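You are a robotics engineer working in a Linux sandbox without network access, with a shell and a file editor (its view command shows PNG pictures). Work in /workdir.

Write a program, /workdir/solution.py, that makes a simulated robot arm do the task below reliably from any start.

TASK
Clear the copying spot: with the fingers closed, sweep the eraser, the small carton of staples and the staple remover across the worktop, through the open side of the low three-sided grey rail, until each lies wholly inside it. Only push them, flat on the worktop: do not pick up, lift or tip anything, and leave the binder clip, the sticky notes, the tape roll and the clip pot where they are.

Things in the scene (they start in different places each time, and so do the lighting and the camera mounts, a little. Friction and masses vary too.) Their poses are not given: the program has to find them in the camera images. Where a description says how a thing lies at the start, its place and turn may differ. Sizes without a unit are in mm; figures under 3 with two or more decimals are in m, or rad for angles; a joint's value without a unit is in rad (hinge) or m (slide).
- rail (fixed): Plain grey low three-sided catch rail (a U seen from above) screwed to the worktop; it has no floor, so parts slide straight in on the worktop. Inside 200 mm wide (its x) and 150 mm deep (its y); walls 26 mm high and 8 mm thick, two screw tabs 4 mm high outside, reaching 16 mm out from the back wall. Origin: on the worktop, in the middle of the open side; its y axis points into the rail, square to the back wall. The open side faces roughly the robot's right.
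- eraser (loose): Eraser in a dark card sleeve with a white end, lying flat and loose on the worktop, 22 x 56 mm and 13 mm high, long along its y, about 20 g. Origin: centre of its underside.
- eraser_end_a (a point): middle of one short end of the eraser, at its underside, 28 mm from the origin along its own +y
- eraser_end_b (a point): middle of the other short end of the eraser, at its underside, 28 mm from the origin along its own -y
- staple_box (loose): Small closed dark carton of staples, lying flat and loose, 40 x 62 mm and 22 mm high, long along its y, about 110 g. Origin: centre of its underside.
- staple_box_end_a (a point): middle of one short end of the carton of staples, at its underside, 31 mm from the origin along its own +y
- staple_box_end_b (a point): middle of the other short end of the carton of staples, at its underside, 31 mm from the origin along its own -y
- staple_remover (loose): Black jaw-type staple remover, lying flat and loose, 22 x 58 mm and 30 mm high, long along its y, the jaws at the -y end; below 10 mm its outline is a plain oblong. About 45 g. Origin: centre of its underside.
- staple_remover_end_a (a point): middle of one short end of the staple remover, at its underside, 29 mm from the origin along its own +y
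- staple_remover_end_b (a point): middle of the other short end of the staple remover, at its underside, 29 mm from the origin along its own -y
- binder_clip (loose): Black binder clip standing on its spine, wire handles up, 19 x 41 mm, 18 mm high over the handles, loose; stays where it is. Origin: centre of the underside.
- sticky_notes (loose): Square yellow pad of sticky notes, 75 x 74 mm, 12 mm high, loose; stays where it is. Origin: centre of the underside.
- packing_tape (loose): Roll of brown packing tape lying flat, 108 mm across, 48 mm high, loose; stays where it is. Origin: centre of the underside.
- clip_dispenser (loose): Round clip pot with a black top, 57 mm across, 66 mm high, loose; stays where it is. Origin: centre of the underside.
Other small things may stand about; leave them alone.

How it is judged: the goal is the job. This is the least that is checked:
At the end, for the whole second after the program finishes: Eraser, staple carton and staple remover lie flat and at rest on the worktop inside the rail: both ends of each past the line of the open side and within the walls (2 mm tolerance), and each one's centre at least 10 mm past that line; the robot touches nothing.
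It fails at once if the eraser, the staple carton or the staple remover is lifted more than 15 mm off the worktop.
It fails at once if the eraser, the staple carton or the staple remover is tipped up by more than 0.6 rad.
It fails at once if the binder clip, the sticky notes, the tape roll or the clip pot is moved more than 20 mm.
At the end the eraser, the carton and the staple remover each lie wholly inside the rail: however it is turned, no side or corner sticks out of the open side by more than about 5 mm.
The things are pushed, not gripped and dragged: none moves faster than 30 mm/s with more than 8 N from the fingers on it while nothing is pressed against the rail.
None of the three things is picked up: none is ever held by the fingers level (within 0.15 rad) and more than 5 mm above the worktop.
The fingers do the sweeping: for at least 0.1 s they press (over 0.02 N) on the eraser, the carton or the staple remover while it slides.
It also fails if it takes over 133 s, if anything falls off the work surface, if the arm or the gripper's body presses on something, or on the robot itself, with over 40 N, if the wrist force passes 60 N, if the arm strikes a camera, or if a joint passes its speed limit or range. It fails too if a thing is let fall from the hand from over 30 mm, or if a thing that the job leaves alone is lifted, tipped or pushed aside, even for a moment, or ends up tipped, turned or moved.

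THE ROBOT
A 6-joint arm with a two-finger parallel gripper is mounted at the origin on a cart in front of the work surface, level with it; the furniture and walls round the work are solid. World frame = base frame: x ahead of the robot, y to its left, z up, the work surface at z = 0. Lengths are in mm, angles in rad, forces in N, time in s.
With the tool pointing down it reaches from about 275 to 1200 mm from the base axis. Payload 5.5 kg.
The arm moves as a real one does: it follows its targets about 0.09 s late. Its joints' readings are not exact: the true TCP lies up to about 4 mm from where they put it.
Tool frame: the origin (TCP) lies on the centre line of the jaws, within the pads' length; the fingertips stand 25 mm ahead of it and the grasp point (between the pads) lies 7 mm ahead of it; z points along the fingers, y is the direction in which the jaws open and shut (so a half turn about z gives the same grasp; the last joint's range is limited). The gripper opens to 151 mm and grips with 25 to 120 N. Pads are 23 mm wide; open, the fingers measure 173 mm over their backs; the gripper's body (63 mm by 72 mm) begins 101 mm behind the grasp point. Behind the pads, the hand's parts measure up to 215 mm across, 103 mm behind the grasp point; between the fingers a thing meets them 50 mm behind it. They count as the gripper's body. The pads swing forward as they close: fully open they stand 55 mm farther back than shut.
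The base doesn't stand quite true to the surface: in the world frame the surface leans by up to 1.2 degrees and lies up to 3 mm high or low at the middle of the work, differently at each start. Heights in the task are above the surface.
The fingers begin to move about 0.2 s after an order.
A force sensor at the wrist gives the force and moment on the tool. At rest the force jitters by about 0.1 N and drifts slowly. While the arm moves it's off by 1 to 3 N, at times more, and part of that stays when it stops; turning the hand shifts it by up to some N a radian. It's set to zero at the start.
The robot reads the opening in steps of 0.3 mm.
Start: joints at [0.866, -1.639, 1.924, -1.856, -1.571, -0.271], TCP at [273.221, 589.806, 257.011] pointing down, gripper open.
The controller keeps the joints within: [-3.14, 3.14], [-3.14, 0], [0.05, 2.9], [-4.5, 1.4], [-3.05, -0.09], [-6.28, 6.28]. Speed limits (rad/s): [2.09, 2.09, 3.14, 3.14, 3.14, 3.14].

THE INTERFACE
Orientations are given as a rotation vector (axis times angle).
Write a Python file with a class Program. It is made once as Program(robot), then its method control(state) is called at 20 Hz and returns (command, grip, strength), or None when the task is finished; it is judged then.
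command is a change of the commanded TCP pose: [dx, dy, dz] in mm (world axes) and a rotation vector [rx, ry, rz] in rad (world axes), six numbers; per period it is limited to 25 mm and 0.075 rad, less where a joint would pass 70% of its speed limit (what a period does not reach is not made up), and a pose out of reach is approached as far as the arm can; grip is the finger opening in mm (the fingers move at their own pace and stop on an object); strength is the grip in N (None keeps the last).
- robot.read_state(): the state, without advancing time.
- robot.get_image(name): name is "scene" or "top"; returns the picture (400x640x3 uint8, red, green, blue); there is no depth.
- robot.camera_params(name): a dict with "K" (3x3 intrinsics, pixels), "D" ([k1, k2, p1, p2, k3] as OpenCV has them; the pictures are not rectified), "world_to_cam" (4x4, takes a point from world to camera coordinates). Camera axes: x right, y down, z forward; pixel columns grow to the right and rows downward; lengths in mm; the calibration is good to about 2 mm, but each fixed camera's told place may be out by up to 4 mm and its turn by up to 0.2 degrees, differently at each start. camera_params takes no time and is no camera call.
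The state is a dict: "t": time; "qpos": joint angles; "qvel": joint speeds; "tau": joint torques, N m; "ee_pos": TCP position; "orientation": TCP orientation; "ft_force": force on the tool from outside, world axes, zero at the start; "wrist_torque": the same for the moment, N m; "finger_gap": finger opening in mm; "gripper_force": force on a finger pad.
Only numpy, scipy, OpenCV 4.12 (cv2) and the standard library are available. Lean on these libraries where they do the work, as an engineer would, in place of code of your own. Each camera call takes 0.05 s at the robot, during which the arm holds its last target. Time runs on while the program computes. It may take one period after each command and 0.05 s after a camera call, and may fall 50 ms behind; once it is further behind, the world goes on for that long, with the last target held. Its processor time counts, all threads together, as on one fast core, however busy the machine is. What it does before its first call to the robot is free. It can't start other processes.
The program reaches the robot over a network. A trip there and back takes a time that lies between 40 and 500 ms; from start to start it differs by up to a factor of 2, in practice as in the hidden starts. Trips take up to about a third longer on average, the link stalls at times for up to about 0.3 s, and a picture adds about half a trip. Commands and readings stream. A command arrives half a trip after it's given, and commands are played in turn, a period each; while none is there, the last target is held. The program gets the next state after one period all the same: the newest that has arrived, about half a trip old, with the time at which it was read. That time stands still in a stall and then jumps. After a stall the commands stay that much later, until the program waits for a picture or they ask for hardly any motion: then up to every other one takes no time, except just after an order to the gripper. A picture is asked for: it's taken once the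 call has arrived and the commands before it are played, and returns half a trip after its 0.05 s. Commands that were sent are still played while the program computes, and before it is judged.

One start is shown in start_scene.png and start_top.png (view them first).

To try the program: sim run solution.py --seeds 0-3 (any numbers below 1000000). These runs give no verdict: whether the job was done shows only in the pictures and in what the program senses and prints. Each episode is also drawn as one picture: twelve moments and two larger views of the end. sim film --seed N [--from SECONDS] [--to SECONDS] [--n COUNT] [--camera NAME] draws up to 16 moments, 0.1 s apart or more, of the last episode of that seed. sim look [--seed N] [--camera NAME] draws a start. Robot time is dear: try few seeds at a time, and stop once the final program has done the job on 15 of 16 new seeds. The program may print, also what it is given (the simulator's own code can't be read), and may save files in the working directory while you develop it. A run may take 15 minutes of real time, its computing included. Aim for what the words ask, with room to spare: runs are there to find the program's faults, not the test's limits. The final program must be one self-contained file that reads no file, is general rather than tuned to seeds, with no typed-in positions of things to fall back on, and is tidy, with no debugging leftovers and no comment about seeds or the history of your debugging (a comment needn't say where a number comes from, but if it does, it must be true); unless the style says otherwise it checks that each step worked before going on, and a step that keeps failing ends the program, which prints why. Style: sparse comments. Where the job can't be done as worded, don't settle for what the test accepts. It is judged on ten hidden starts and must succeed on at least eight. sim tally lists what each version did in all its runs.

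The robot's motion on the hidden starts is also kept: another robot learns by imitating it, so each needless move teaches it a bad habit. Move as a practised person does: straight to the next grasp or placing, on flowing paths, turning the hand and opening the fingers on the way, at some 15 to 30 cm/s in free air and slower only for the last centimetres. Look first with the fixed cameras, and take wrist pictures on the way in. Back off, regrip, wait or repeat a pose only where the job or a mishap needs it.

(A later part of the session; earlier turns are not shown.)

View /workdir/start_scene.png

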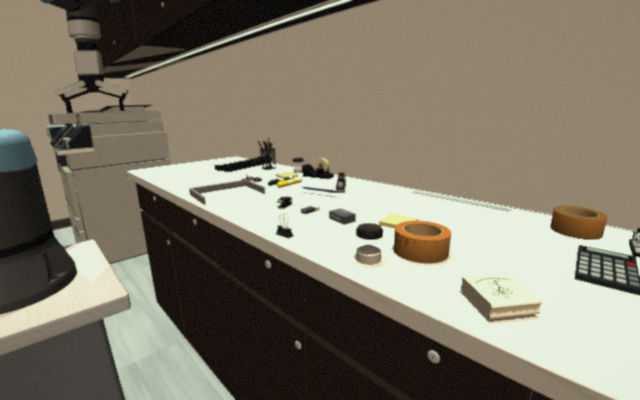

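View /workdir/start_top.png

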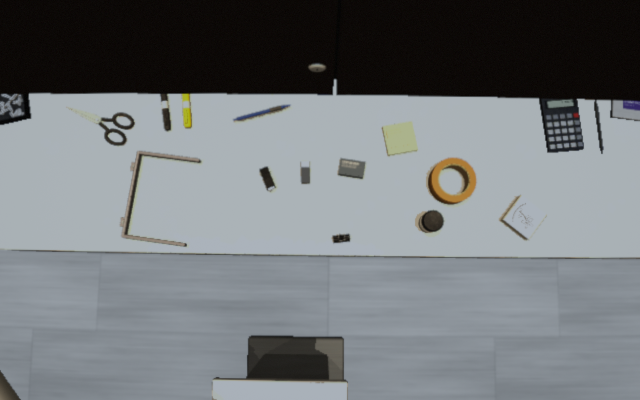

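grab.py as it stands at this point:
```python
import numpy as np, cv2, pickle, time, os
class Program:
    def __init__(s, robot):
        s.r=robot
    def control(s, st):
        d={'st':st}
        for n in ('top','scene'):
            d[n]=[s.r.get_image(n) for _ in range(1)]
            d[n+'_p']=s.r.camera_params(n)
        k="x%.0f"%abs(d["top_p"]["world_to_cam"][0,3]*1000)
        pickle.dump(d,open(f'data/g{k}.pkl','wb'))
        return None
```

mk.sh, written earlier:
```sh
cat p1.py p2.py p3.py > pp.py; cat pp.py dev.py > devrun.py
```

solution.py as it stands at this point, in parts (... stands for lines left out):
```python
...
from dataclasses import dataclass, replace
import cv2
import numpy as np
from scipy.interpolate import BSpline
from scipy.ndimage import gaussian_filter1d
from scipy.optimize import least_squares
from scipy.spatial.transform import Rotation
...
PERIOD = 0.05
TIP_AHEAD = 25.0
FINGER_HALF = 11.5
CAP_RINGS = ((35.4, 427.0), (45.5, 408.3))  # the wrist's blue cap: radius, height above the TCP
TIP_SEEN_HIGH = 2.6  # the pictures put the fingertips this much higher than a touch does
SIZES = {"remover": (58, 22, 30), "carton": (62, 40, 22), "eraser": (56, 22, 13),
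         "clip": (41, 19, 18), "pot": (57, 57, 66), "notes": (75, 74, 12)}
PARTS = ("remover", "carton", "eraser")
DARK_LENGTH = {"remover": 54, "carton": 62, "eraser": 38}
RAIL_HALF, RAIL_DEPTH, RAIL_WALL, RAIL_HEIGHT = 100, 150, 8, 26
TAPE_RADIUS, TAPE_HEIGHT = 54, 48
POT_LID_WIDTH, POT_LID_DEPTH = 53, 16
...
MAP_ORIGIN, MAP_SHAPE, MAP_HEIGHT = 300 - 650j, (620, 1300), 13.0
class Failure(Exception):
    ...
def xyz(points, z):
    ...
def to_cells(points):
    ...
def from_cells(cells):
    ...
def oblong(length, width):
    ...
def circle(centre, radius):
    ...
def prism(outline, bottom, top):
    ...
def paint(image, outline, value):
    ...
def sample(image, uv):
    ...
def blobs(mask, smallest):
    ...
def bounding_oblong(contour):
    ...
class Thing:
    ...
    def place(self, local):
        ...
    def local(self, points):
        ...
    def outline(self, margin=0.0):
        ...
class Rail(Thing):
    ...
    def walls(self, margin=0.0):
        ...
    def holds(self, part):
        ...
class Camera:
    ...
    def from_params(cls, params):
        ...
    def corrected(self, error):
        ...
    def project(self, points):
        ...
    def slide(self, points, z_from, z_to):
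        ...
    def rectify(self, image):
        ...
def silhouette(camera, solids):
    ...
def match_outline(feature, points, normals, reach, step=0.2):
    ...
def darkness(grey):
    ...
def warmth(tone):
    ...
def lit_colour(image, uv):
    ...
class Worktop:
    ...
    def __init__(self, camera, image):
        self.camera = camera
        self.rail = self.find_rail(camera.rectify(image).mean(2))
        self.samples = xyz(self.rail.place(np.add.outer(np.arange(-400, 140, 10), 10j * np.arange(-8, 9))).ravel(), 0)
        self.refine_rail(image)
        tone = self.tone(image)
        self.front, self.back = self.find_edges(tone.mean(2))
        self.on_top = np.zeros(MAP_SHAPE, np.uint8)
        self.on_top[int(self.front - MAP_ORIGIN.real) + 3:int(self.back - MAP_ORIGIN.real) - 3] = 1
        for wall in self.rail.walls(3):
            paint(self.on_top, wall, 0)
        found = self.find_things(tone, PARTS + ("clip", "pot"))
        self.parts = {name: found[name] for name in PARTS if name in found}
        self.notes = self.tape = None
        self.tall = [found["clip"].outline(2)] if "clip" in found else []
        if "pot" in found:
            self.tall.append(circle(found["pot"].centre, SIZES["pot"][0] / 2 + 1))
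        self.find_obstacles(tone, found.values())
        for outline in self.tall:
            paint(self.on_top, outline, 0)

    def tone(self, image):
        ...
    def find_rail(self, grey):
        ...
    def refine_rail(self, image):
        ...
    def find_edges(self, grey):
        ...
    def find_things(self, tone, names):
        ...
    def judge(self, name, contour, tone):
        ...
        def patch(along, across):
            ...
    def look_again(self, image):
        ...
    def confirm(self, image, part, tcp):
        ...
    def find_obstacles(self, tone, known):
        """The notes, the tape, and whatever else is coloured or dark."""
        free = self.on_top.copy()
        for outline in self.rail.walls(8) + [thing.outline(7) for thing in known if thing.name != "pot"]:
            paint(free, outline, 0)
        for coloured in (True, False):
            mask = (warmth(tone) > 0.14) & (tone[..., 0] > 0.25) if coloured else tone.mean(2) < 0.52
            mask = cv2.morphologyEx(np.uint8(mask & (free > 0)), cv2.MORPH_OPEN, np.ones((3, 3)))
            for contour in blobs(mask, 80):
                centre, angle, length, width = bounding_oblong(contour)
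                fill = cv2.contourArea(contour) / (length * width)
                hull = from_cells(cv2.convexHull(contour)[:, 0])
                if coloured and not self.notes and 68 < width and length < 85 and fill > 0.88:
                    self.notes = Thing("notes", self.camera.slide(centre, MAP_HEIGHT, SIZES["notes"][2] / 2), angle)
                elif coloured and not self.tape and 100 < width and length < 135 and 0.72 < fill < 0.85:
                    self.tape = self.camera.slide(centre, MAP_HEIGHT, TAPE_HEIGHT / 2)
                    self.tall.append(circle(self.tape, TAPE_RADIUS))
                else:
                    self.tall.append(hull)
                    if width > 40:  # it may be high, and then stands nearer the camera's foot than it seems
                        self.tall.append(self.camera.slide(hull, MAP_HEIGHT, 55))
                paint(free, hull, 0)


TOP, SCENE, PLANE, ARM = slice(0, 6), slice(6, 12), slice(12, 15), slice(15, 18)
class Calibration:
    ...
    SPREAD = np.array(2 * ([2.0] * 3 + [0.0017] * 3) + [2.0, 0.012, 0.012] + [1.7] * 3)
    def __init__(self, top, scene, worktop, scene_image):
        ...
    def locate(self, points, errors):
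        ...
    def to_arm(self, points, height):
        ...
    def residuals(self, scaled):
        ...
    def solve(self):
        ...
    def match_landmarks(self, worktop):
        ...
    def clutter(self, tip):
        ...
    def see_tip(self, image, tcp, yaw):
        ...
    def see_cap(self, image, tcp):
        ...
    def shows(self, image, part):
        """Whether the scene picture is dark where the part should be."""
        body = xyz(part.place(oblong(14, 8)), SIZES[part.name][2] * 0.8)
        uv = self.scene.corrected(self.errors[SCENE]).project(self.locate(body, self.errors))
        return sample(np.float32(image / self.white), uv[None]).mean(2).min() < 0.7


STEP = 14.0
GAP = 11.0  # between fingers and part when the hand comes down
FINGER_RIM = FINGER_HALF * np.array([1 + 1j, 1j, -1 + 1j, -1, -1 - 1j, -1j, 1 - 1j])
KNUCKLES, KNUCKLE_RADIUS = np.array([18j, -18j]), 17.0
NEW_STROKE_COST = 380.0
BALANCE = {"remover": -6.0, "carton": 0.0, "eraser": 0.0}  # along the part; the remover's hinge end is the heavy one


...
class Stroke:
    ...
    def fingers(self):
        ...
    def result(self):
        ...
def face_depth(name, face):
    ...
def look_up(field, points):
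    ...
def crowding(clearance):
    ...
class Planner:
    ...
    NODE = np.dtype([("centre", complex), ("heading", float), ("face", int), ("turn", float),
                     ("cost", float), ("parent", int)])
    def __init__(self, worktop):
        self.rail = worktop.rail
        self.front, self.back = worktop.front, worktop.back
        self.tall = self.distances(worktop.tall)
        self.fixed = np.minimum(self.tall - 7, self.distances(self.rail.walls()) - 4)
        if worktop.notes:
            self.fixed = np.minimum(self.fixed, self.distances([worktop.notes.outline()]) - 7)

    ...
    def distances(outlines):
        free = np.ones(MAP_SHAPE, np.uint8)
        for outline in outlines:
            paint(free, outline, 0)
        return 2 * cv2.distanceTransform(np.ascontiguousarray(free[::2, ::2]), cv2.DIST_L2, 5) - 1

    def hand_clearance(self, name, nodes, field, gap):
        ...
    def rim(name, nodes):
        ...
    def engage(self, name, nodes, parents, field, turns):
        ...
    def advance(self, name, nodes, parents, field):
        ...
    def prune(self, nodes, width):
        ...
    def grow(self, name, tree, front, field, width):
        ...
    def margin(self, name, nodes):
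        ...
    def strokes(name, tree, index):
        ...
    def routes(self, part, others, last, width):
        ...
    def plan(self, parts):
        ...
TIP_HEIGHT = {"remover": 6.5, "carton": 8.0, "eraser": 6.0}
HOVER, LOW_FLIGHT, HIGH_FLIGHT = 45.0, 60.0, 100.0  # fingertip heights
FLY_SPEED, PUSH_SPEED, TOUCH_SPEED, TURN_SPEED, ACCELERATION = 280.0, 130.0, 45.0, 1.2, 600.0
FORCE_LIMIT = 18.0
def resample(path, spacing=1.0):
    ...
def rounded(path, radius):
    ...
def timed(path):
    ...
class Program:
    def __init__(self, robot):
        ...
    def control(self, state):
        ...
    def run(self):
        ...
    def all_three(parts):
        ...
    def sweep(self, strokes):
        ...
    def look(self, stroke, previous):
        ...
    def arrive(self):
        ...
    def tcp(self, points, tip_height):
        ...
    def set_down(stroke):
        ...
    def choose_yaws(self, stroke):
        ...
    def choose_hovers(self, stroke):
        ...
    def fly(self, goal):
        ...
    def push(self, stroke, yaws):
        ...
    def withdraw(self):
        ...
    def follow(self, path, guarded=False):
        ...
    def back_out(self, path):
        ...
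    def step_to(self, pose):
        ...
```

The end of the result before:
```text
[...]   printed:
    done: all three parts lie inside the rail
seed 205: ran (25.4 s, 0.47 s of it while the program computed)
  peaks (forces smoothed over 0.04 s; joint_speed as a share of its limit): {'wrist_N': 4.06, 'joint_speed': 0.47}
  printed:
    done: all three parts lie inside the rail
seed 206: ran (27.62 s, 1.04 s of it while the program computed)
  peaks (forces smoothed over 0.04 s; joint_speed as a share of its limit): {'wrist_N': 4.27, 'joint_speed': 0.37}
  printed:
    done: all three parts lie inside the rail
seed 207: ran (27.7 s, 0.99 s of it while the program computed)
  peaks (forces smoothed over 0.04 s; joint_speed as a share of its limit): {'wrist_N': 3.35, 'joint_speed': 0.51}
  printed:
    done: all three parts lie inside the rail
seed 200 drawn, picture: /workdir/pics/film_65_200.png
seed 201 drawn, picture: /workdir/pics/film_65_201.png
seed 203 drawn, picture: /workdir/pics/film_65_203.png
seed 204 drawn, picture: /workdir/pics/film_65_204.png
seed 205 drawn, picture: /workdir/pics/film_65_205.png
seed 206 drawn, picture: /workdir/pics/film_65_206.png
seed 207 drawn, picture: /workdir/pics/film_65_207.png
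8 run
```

```bash
cd /workdir; sim run grab.py --seeds 202 | tail -1; cat > t10.py <<'E'
from pp import *
import pickle,glob,os
f=max(glob.glob('data/*.pkl'),key=os.path.getmtime);print(f)
d=pickle.load(open(f,'rb'));top=Camera.from_params(d['top_p']);w=Worktop(top,d['top'][0]);P=Planner(w);print(w.front,w.back,w.parts)
v=np.ascontiguousarray(top.rectify(d['top'][0]).astype(np.uint8))
for x in w.tall+w.rail.walls()+[w.notes.outline()]+[p.outline() for p in w.parts.values()]:cv2.polylines(v,[np.rint(to_cells(x)*8).astype(np.int32)],True,(255,0,255),1,cv2.LINE_AA,3)
cv2.imwrite('o0.png',cv2.resize(v[100:560,130:1070][::-1,::-1,::-1],None,fx=1.6,fy=1.6))
for n,p in w.parts.items():print(n,[c for c,_ in P.routes(p,[],True,400)],[c for c,_ in P.routes(p,[q for q in w.parts.values() if q is not p],True,400)])
E
python3 t10.py
```

View /workdir/o0.png

```text
1 run
data/gx115142.pkl
449.0 841.0 {'remover': Thing(name='remover', centre=np.complex128(525.3841074962712-182.25161888753757j), angle=np.float64(4.868991141780407)), 'carton': Thing(name='carton', centre=np.complex128(550.7936638327294-72.27070045035822j), angle=np.float64(2.565217412881554)), 'eraser': Thing(name='eraser', centre=np.complex128(515.786974535775+25.344940648143915j), angle=np.float64(5.564355382909984))}
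remover [] []
carton [np.float64(47.24449663581751), np.float64(28.772564733491798), np.float64(32.03734412016772)] [np.float64(47.24449663581751), np.float64(40.60920838747588), np.float64(53.62235092443957)]
eraser [np.float64(114.32215390847533), np.float64(89.00824346064823), np.float64(87.28058337221111)] [np.float64(114.32215390847533), np.float64(89.00824346064823), np.float64(87.28058337221111)]
/workdir/pp.py:519: RuntimeWarning: overflow encountered in multiply
  return 2 * cv2.distanceTransform(np.ascontiguousarray(free[::2, ::2]), cv2.DIST_L2, 5) - 1
```

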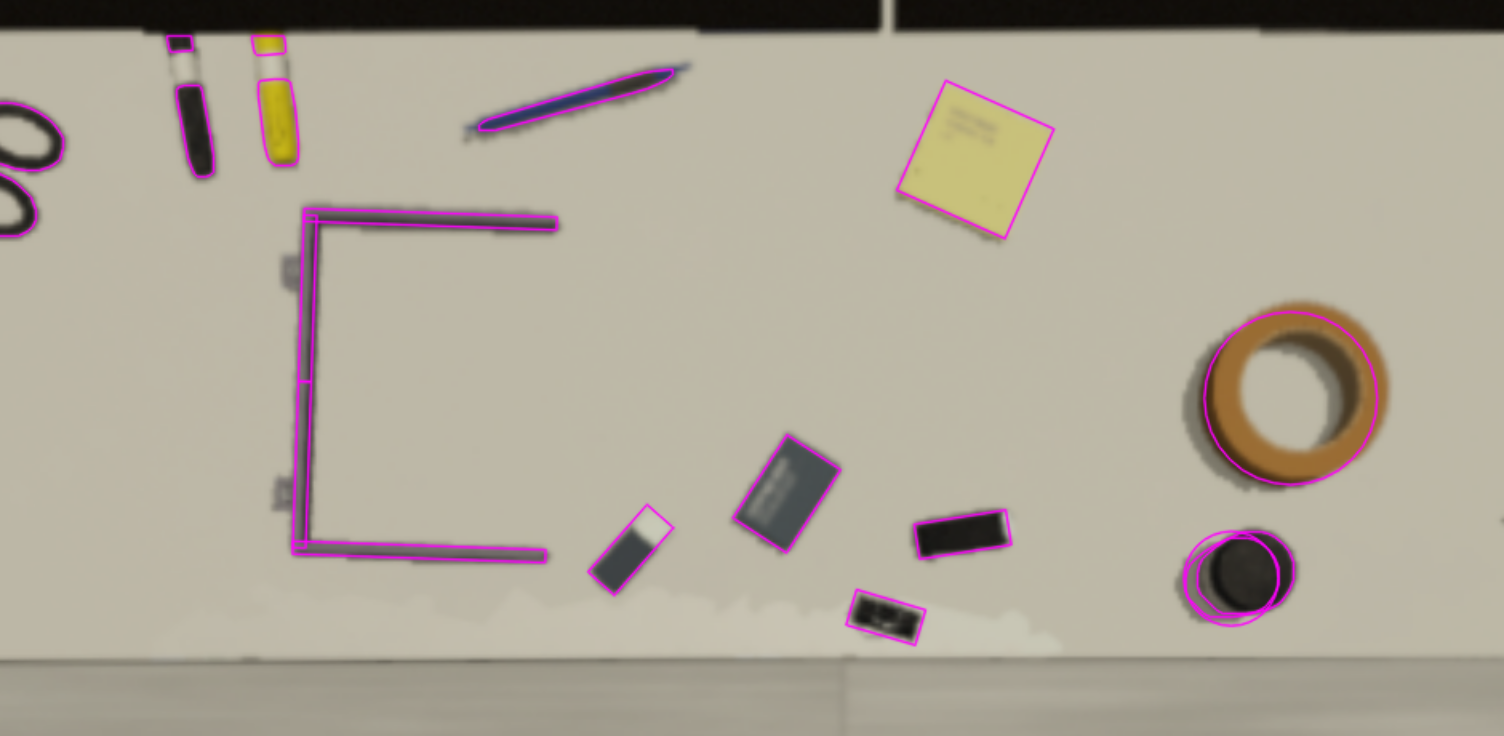

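```bash
cd /workdir; python3 - <<'E'
def rep(s,a,b):
    assert a in s,a
    return s.replace(a,b)
s=open('solution.py').read()
s=rep(s,'''        self.tall = [found["clip"].outline(2)] if "clip" in found else []
''','''        self.low, self.tall = [], []
        if "clip" in found:
            self.low.append(found["clip"].outline(1))
            self.tall.append(circle(found["clip"].centre, 4))  # its wire handles
''')
s=rep(s,"        for outline in self.tall:\n            paint(self.on_top","        for outline in self.low + self.tall:\n            paint(self.on_top")
s=rep(s,'''[2] / 2), angle)
                elif''','''[2] / 2), angle)
                    self.low.append(self.notes.outline())
                elif''')
s=rep(s,'''        self.fixed = np.minimum(self.tall - 7, self.distances(self.rail.walls()) - 4)
        if worktop.notes:
            self.fixed = np.minimum(self.fixed, self.distances([worktop.notes.outline()]) - 7)
''','''        self.fixed = np.minimum(self.distances(worktop.low + worktop.tall) - 7, self.distances(self.rail.walls()) - 4)
''')
s=rep(s,"        for outline in outlines:\n            paint(free, outline, 0)\n        return 2 *","        free[0] = 0\n        for outline in outlines:\n            paint(free, outline, 0)\n        return 2 *")
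open('solution.py','w').write(s)
E
sh mk.sh; python3 t10.py; cat > mc.py <<'E'
from pp import *
import pickle,glob,sys,time,copy
from multiprocessing import Pool
W=[]
for f in sorted(glob.glob('data/*.pkl')):
    d=pickle.load(open(f,'rb'));W.append(Worktop(Camera.from_params(d['top_p']),d['top'][0]))
def dense(o):return np.concatenate([np.linspace(a,b,12) for a,b in zip(o,np.roll(o,-1))])
def gap(p,os):return look_up(Planner.distances(os),dense(p.outline())[None]).min()
G=[gap(p,w.low+w.tall+w.rail.walls()+[q.outline() for q in w.parts.values() if q is not p]) for w in W for p in w.parts.values()]
C=np.array([p.centre for w in W for p in w.parts.values()])
print('gaps',np.sort(G)[:8].round(),C.real.min(),C.real.max(),C.imag.min(),C.imag.max())
def one(k):
    r=np.random.default_rng(k);w=W[k%len(W)];parts={}
    for n in PARTS:
        while 1:
            p=Thing(n,r.choice(C)+complex(*r.normal(0,12,2)),r.uniform(0,6.28));l=w.rail.local(p.centre)
            if l.real<25 and p.centre.real>w.front+35 and (l.real<-15 or abs(l.imag)<80) and gap(p,w.low+w.tall+w.rail.walls()+[q.outline() for q in parts.values()])>19:break
        parts[n]=p
    t=time.process_time()
    try:n=len(Planner(w).plan(parts))
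    except Failure:n=0
    return n,time.process_time()-t,parts
if __name__=='__main__':
    R=Pool(4).map(one,range(400));n=np.array([x[0] for x in R]);print(np.bincount(n),np.percentile([x[1] for x in R],[50,90,100]))
    O=[]
    for k in np.flatnonzero(n==0)[:15]:
        w=W[k%len(W)];v=np.full((*MAP_SHAPE,3),230,np.uint8);v[:int(w.front-300)]=150
        for x in w.low+w.tall+w.rail.walls():paint(v,x,(90,90,90))
        for p in R[k][2].values():paint(v,p.outline(),(0,0,255))
        O.append(cv2.resize(v[120:520,170:1070][::-1,::-1],None,fx=.7,fy=.7))
    if O:
        O+=[O[0]*0]*(-len(O)%3);cv2.imwrite('o0.png',np.vstack([np.hstack(O[i:i+3]) for i in range(0,len(O),3)]))
E
OPENBLAS_NUM_THREADS=1 python3 mc.py
```

View /workdir/o0.png

```text
data/gx115142.pkl
449.0 841.0 {'remover': Thing(name='remover', centre=np.complex128(525.3841074962712-182.25161888753757j), angle=np.float64(4.868991141780407)), 'carton': Thing(name='carton', centre=np.complex128(550.7936638327294-72.27070045035822j), angle=np.float64(2.565217412881554)), 'eraser': Thing(name='eraser', centre=np.complex128(515.786974535775+25.344940648143915j), angle=np.float64(5.564355382909984))}
remover [np.float64(106.70753908343283), np.float64(103.74528932757346), np.float64(114.44243982193377)] [np.float64(113.29472812529289), np.float64(109.6676263193561), np.float64(142.6446741092917)]
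carton [np.float64(34.25395118417643), np.float64(15.782019281850717), np.float64(19.046798668526634)] [np.float64(34.25395118417643), np.float64(27.6186629358348), np.float64(40.63180547279849)]
eraser [np.float64(114.32215390847533), np.float64(89.00824346064823), np.float64(87.28058337221111)] [np.float64(114.32215390847533), np.float64(89.00824346064823), np.float64(87.28058337221111)]
gaps [25. 26. 27. 27. 27. 28. 28. 29.] 479.8260633821994 716.5752903607597 -306.18219945646854 123.13998792958826
[  7   0   0 319  68   6] [ 0.90711847  1.66386746 14.91864592]
```

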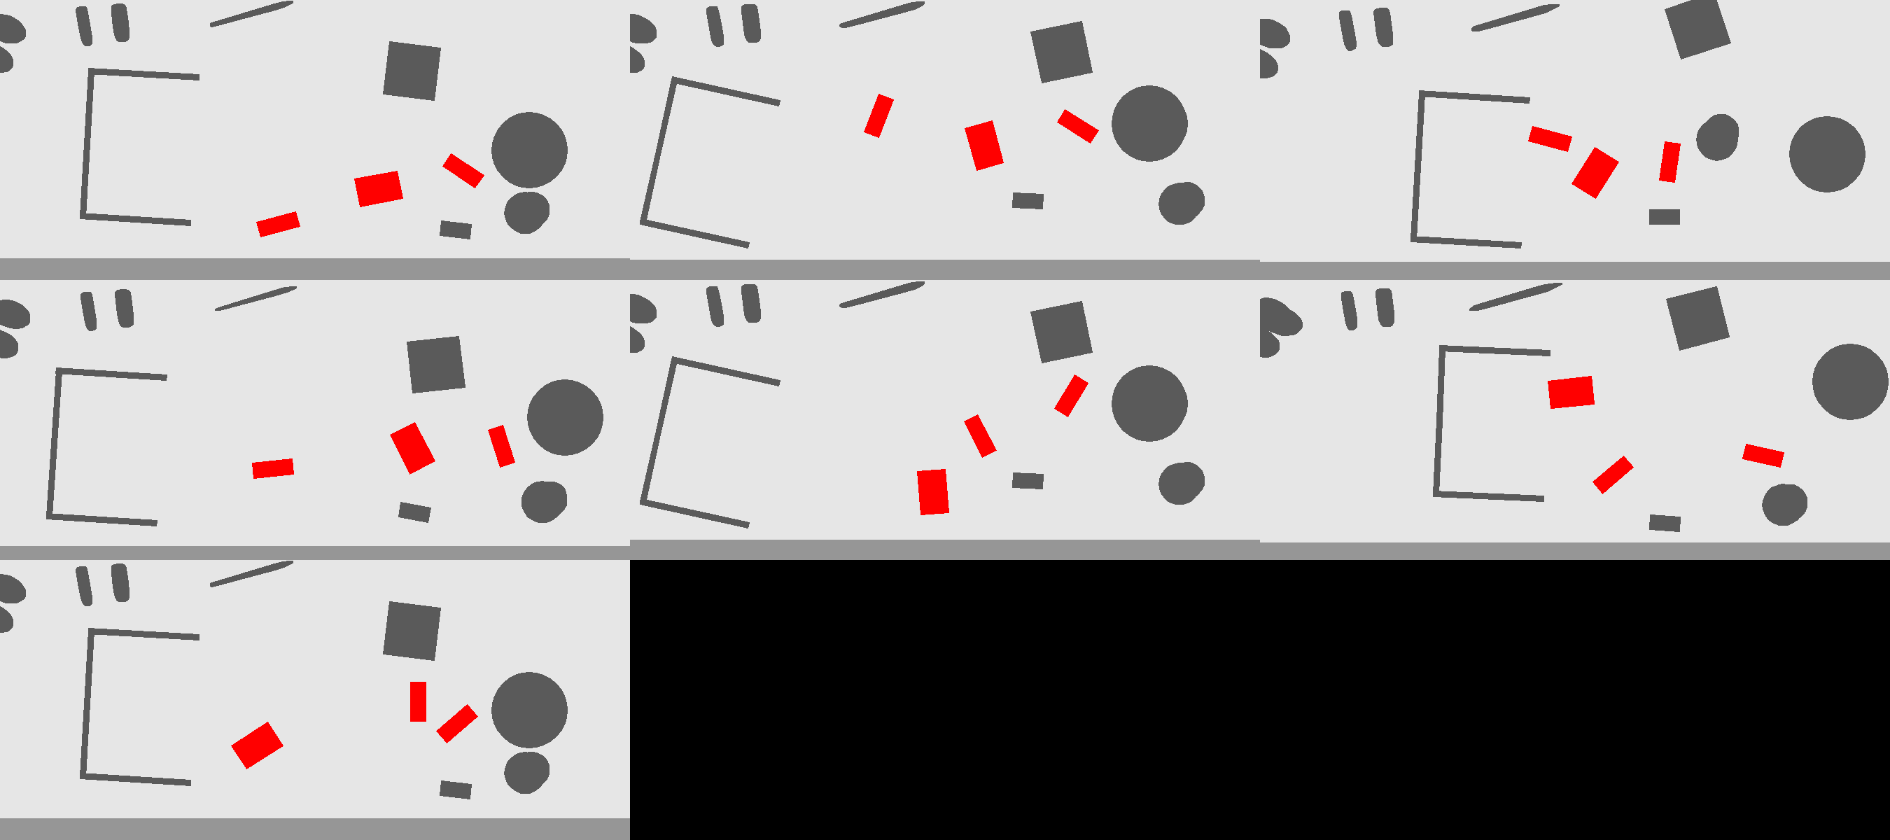

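```bash
cd /workdir; python3 - <<'E'
def rep(s,a,b):
    assert a in s,a
    return s.replace(a,b)
s=open('solution.py').read()
s=rep(s,"                    self.tall.append(circle(self.tape, TAPE_RADIUS))\n","                    self.low.append(circle(self.tape, TAPE_RADIUS))\n                    self.tall.append(circle(self.tape, TAPE_RADIUS - 10))  # the knuckles may overhang its rim\n")
s=rep(s,"GAP = 11.0","GAP = 10.0")
s=rep(s,"        self.low, self.tall = [], []\n","        self.low, self.tall = [], []  # in the way of the fingertips, and of the knuckles too\n")
open('solution.py','w').write(s)
E
sh mk.sh; OPENBLAS_NUM_THREADS=1 python3 mc.py; sim run solution.py --seeds 202,300-306 | grep -v drawn
```

```text
gaps [25. 26. 27. 27. 27. 28. 28. 29.] 479.8260633821994 716.5752903607597 -306.18219945646854 123.13998792958826
[  5   0   0 326  64   5] [ 1.08684452  1.74370152 15.12707606]
seed 202: ran (24.66 s, 0.66 s of it while the program computed)
  peaks (forces smoothed over 0.04 s; joint_speed as a share of its limit): {'wrist_N': 2.03, 'joint_speed': 0.34}
  printed:
    done: all three parts lie inside the rail
seed 300: ran (31.34 s, 1.12 s of it while the program computed)
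  peaks (forces smoothed over 0.04 s; joint_speed as a share of its limit): {'wrist_N': 2.0, 'joint_speed': 0.39}
  printed:
    done: all three parts lie inside the rail
seed 301: ran (29.04 s, 0.82 s of it while the program computed)
  peaks (forces smoothed over 0.04 s; joint_speed as a share of its limit): {'wrist_N': 2.19, 'joint_speed': 0.32}
  printed:
    done: all three parts lie inside the rail
seed 302: ran (24.81 s, 0.97 s of it while the program computed)
  peaks (forces smoothed over 0.04 s; joint_speed as a share of its limit): {'wrist_N': 2.68, 'joint_speed': 0.52}
  printed:
    done: all three parts lie inside the rail
seed 303: ran (27.62 s, 0.82 s of it while the program computed)
  peaks (forces smoothed over 0.04 s; joint_speed as a share of its limit): {'wrist_N': 2.5, 'joint_speed': 0.44}
  printed:
    done: all three parts lie inside the rail
seed 304: ran (30.59 s, 0.96 s of it while the program computed)
  peaks (forces smoothed over 0.04 s; joint_speed as a share of its limit): {'wrist_N': 4.29, 'joint_speed': 0.48}
  printed:
    done: all three parts lie inside the rail
seed 305: ran (22.9 s, 0.7 s of it while the program computed)
  peaks (forces smoothed over 0.04 s; joint_speed as a share of its limit): {'wrist_N': 2.28, 'joint_speed': 0.5}
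  printed:
    done: all three parts lie inside the rail
seed 306: ran (24.81 s, 0.77 s of it while the program computed)
  peaks (forces smoothed over 0.04 s; joint_speed as a share of its limit): {'wrist_N': 4.07, 'joint_speed': 0.43}
  printed:
    done: all three parts lie inside the rail
8 run
```

```bash
cd /workdir; sim run solution.py --seeds 307-315 | grep -v -e drawn -e printed; ls pics | grep _3[01]; sim film --seed 300 --from 0 --to 31 --n 2 --camera top; python3 -c "
import cv2,glob;print(cv2.imread(glob.glob('pics/part_*_300.png')[0]).shape)"
```

```text
seed 307: ran (25.93 s, 1.65 s of it while the program computed)
  peaks (forces smoothed over 0.04 s; joint_speed as a share of its limit): {'wrist_N': 2.53, 'joint_speed': 0.38}
    done: all three parts lie inside the rail
seed 308: ran (29.47 s, 1.48 s of it while the program computed)
  peaks (forces smoothed over 0.04 s; joint_speed as a share of its limit): {'wrist_N': 4.27, 'joint_speed': 0.38}
    done: all three parts lie inside the rail
seed 309: ran (23.97 s, 0.85 s of it while the program computed)
  peaks (forces smoothed over 0.04 s; joint_speed as a share of its limit): {'wrist_N': 2.07, 'joint_speed': 0.44}
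    done: all three parts lie inside the rail
seed 310: ran (26.93 s, 1.09 s of it while the program computed)
  peaks (forces smoothed over 0.04 s; joint_speed as a share of its limit): {'wrist_N': 3.11, 'joint_speed': 0.53}
    done: all three parts lie inside the rail
seed 311: ran (26.92 s, 0.88 s of it while the program computed)
  peaks (forces smoothed over 0.04 s; joint_speed as a share of its limit): {'wrist_N': 3.59, 'joint_speed': 0.39}
    done: all three parts lie inside the rail
seed 312: ran (24.56 s, 0.66 s of it while the program computed)
  peaks (forces smoothed over 0.04 s; joint_speed as a share of its limit): {'wrist_N': 4.46, 'joint_speed': 0.42}
    done: all three parts lie inside the rail
seed 313: ran (25.18 s, 0.72 s of it while the program computed)
  peaks (forces smoothed over 0.04 s; joint_speed as a share of its limit): {'wrist_N': 1.9, 'joint_speed': 0.34}
    done: all three parts lie inside the rail
seed 314: ran (25.41 s, 0.67 s of it while the program computed)
  peaks (forces smoothed over 0.04 s; joint_speed as a share of its limit): {'wrist_N': 2.57, 'joint_speed': 0.4}
    done: all three parts lie inside the rail
seed 315: ran (24.52 s, 1.05 s of it while the program computed)
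  peaks (forces smoothed over 0.04 s; joint_speed as a share of its limit): {'wrist_N': 1.95, 'joint_speed': 0.33}
    done: all three parts lie inside the rail
9 run
film_74_300.png
film_74_301.png
film_74_302.png
film_74_303.png
film_74_304.png
film_74_305.png
film_74_306.png
film_83_307.png
film_83_308.png
film_83_309.png
film_83_310.png
film_83_311.png
film_83_312.png
film_83_313.png
film_83_314.png
film_83_315.png
picture: /workdir/pics/part_1_300.png
(450, 1200, 3)
```

```bash
cd /workdir; for s in $(seq 301 315); do sim film --seed $s --from 0 --to 40 --n 2 --camera top >/dev/null; done; python3 - <<'E'
import cv2,glob,numpy as np
O=[]
for s in range(300,316):
    a=cv2.imread(sorted(glob.glob(f'pics/part_*_{s}.png'))[-1]);A,B=a[:,:600],a[:,600:]
    d=cv2.absdiff(A,B).max(2);D=B.copy();D[(d>50)]=(0,0,255)
    O.append(np.hstack([B[120:330,40:510],D[120:330,40:510]]));cv2.putText(O[-1],str(s),(2,200),0,.6,(255,0,0),2)
cv2.imwrite('o0.png',np.vstack([np.hstack(O[i:i+2]) for i in range(0,16,2)]))
E
```

View /workdir/o0.png

View /workdir/pics/film_74_300.png

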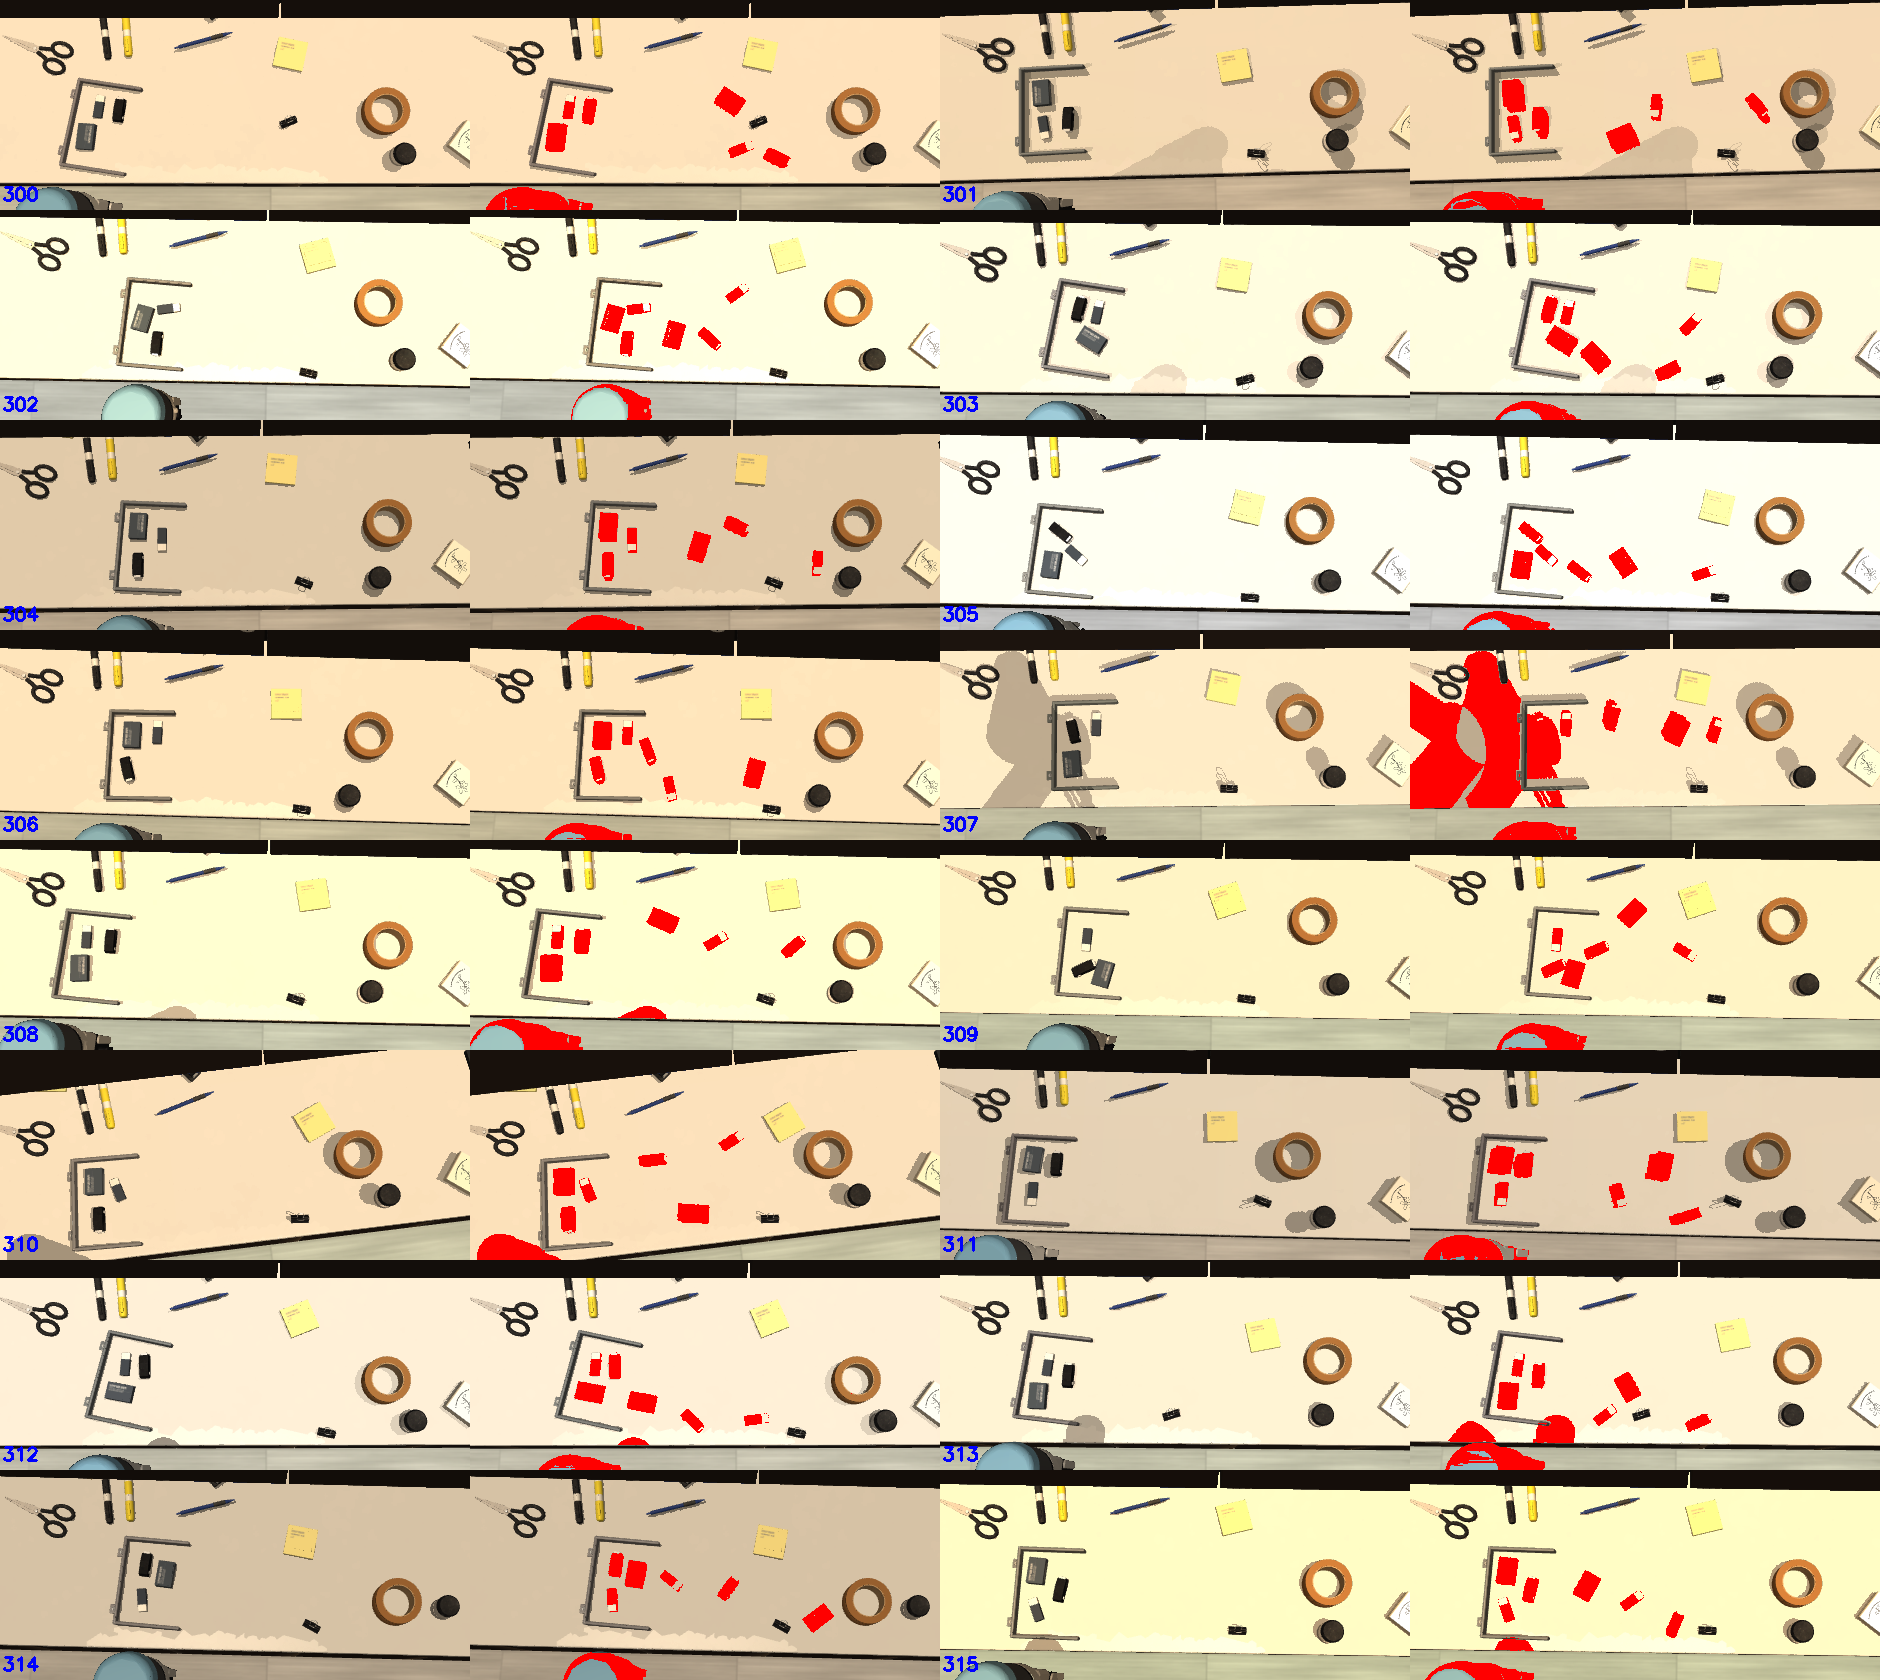

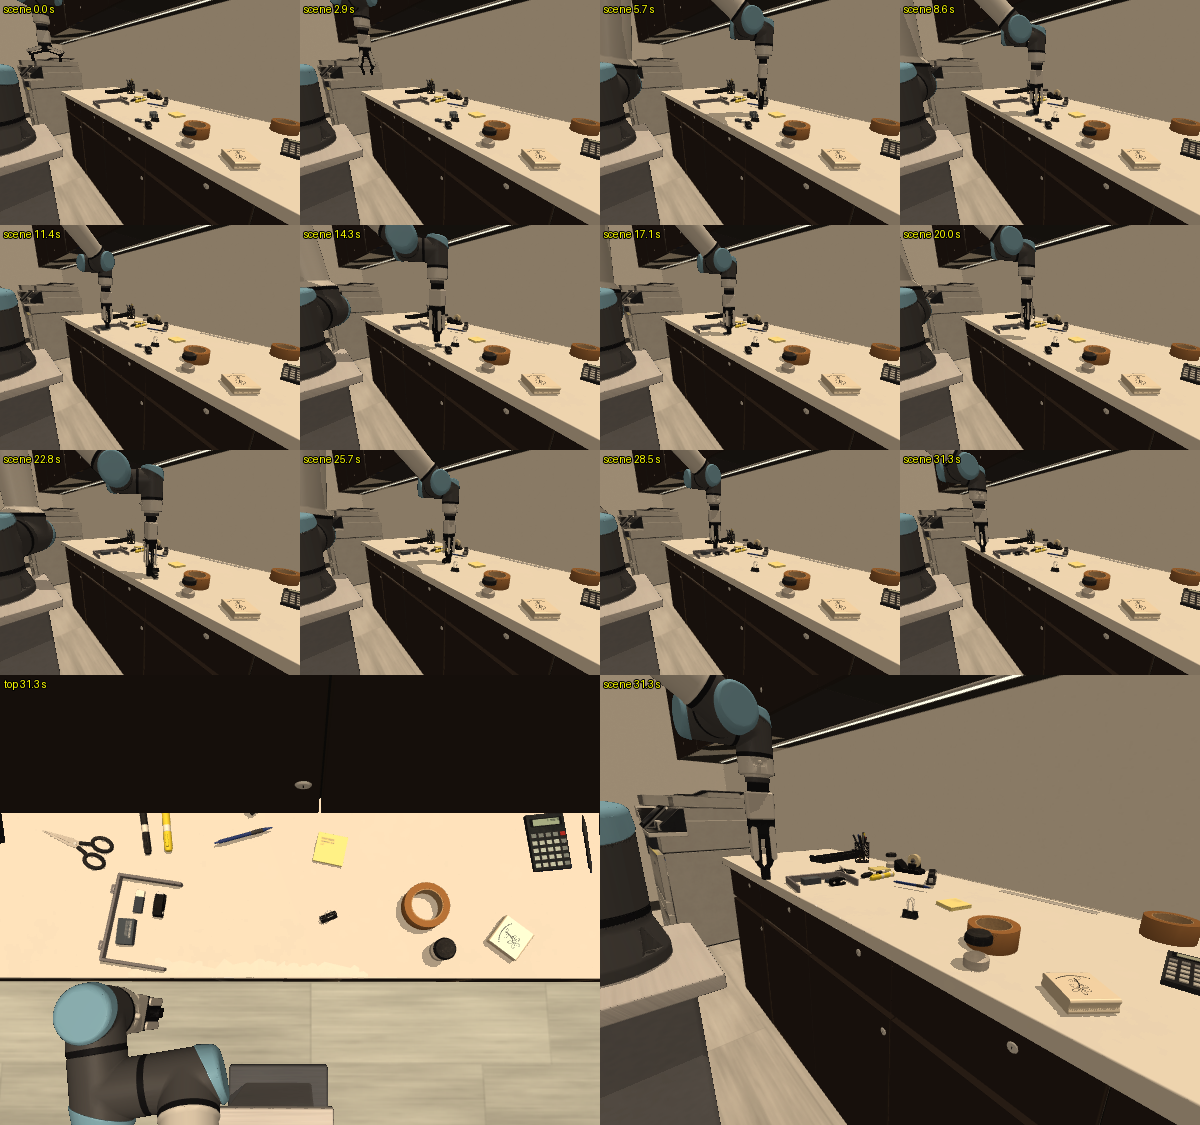

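```bash
cd /workdir; sed -i 's/^TOUCH=True/TOUCH=False/' dev.py; sh mk.sh; sim run devrun.py --seeds 305,309 | grep -v drawn; sim tally | tail -20; grep -n -i -E "seed|debug|dbg" solution.py; awk 'length>120' solution.py; wc -l solution.py
```

```text
seed 305: ran (23.03 s, 0.85 s of it while the program computed)
  peaks (forces smoothed over 0.04 s; joint_speed as a share of its limit): {'wrist_N': 2.28, 'joint_speed': 0.5}
  printed:
    id 120041
    t=5.0 push remover 2 len 168 tips 1 caps 1 at [494.5  63.9 122.3   0.9] corr [ 1.4 -4.8  3.8]
    t=9.8 push carton 1 len 266 tips 1 caps 2 at [574.4 -37.8  71.7   2.2] corr [ 1.5 -4.4  1.7]
    t=15.5 push eraser 2 len 406 tips 1 caps 3 at [ 546.4 -245.2   67.6    1.9] corr [ 2.3 -4.5 -2.4]
        remover err along 3.6 across 1.0 deg 0.8 margin 61
        carton err along -1.2 across 0.1 deg -0.4 margin 84
        eraser err along -19.6 across -2.0 deg -0.2 margin 37
    finished at 21.1
    done: all three parts lie inside the rail
seed 309: ran (23.87 s, 0.62 s of it while the program computed)
  peaks (forces smoothed over 0.04 s; joint_speed as a share of its limit): {'wrist_N': 2.02, 'joint_speed': 0.44}
  printed:
    id 90074
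    t=5.6 push remover 2 len 126 tips 1 caps 1 at [628.2  52.6 127.8   2. ] corr [-5.   2.2  4. ]
    t=10.3 push eraser 3 len 364 tips 1 caps 2 at [ 631.  -130.3   70.5    2.6] corr [-4.3  2.8  0.5]
    t=16.7 push carton 1 len 322 tips 2 caps 2 at [724.   45.3  74.2   0.8] corr [-5.2  2.1  4.8]
        remover err along 1.8 across -0.0 deg -0.6 margin 61
        carton err along 0.9 across 2.1 deg -0.2 margin 22
        eraser err along 1.3 across -0.3 deg -1.5 margin 84
    finished at 21.8
    done: all three parts lie inside the rail
2 run
versions 1-4: 14 runs
version 5, devrun.py: 2 runs, on seeds 0-1; peak wrist force 15 N, highest fall 0 mm, largest shift of a thing to be left alone 0 mm
version 6, devrun.py: 4 runs, on seeds 2-5; peak wrist force 11 N, highest fall 0 mm, largest shift of a thing to be left alone 0 mm
version 7, e2run.py: 1 runs, on seeds 5; peak wrist force 0 N, highest fall 0 mm, largest shift of a thing to be left alone 0 mm
version 8, e2run.py: 1 runs, on seeds 5; peak wrist force 4 N, highest fall 0 mm, largest shift of a thing to be left alone 0 mm
version 9, e2run.py: 1 runs, on seeds 9; peak wrist force 64 N, highest fall 0 mm, largest shift of a thing to be left alone 0 mm
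version 10, grab.py: 29 runs, on seeds 100-127,202; peak wrist force 0 N, highest fall 0 mm, largest shift of a thing to be left alone 0 mm
version 11, e2run.py: 1 runs, on seeds 5; peak wrist force 4 N, highest fall 0 mm, largest shift of a thing to be left alone 0 mm
version 12, e2run.py: 1 runs, on seeds 5; peak wrist force 3 N, highest fall 0 mm, largest shift of a thing to be left alone 0 mm
version 13, devrun.py: 4 runs, on seeds 0,3,6-7; peak wrist force 20 N, highest fall 0 mm, largest shift of a thing to be left alone 0 mm
version 14, solution.py: 8 runs, on seeds 200-207; peak wrist force 4 N, highest fall 0 mm, largest shift of a thing to be left alone 0 mm
version 15, solution.py as it stands: 17 runs, on seeds 202,300-315; peak wrist force 4 N, highest fall 0 mm, largest shift of a thing to be left alone 0 mm
version 16, devrun.py: 2 runs, on seeds 305,309; peak wrist force 2 N, highest fall 0 mm, largest shift of a thing to be left alone 0 mm
850 solution.py
```

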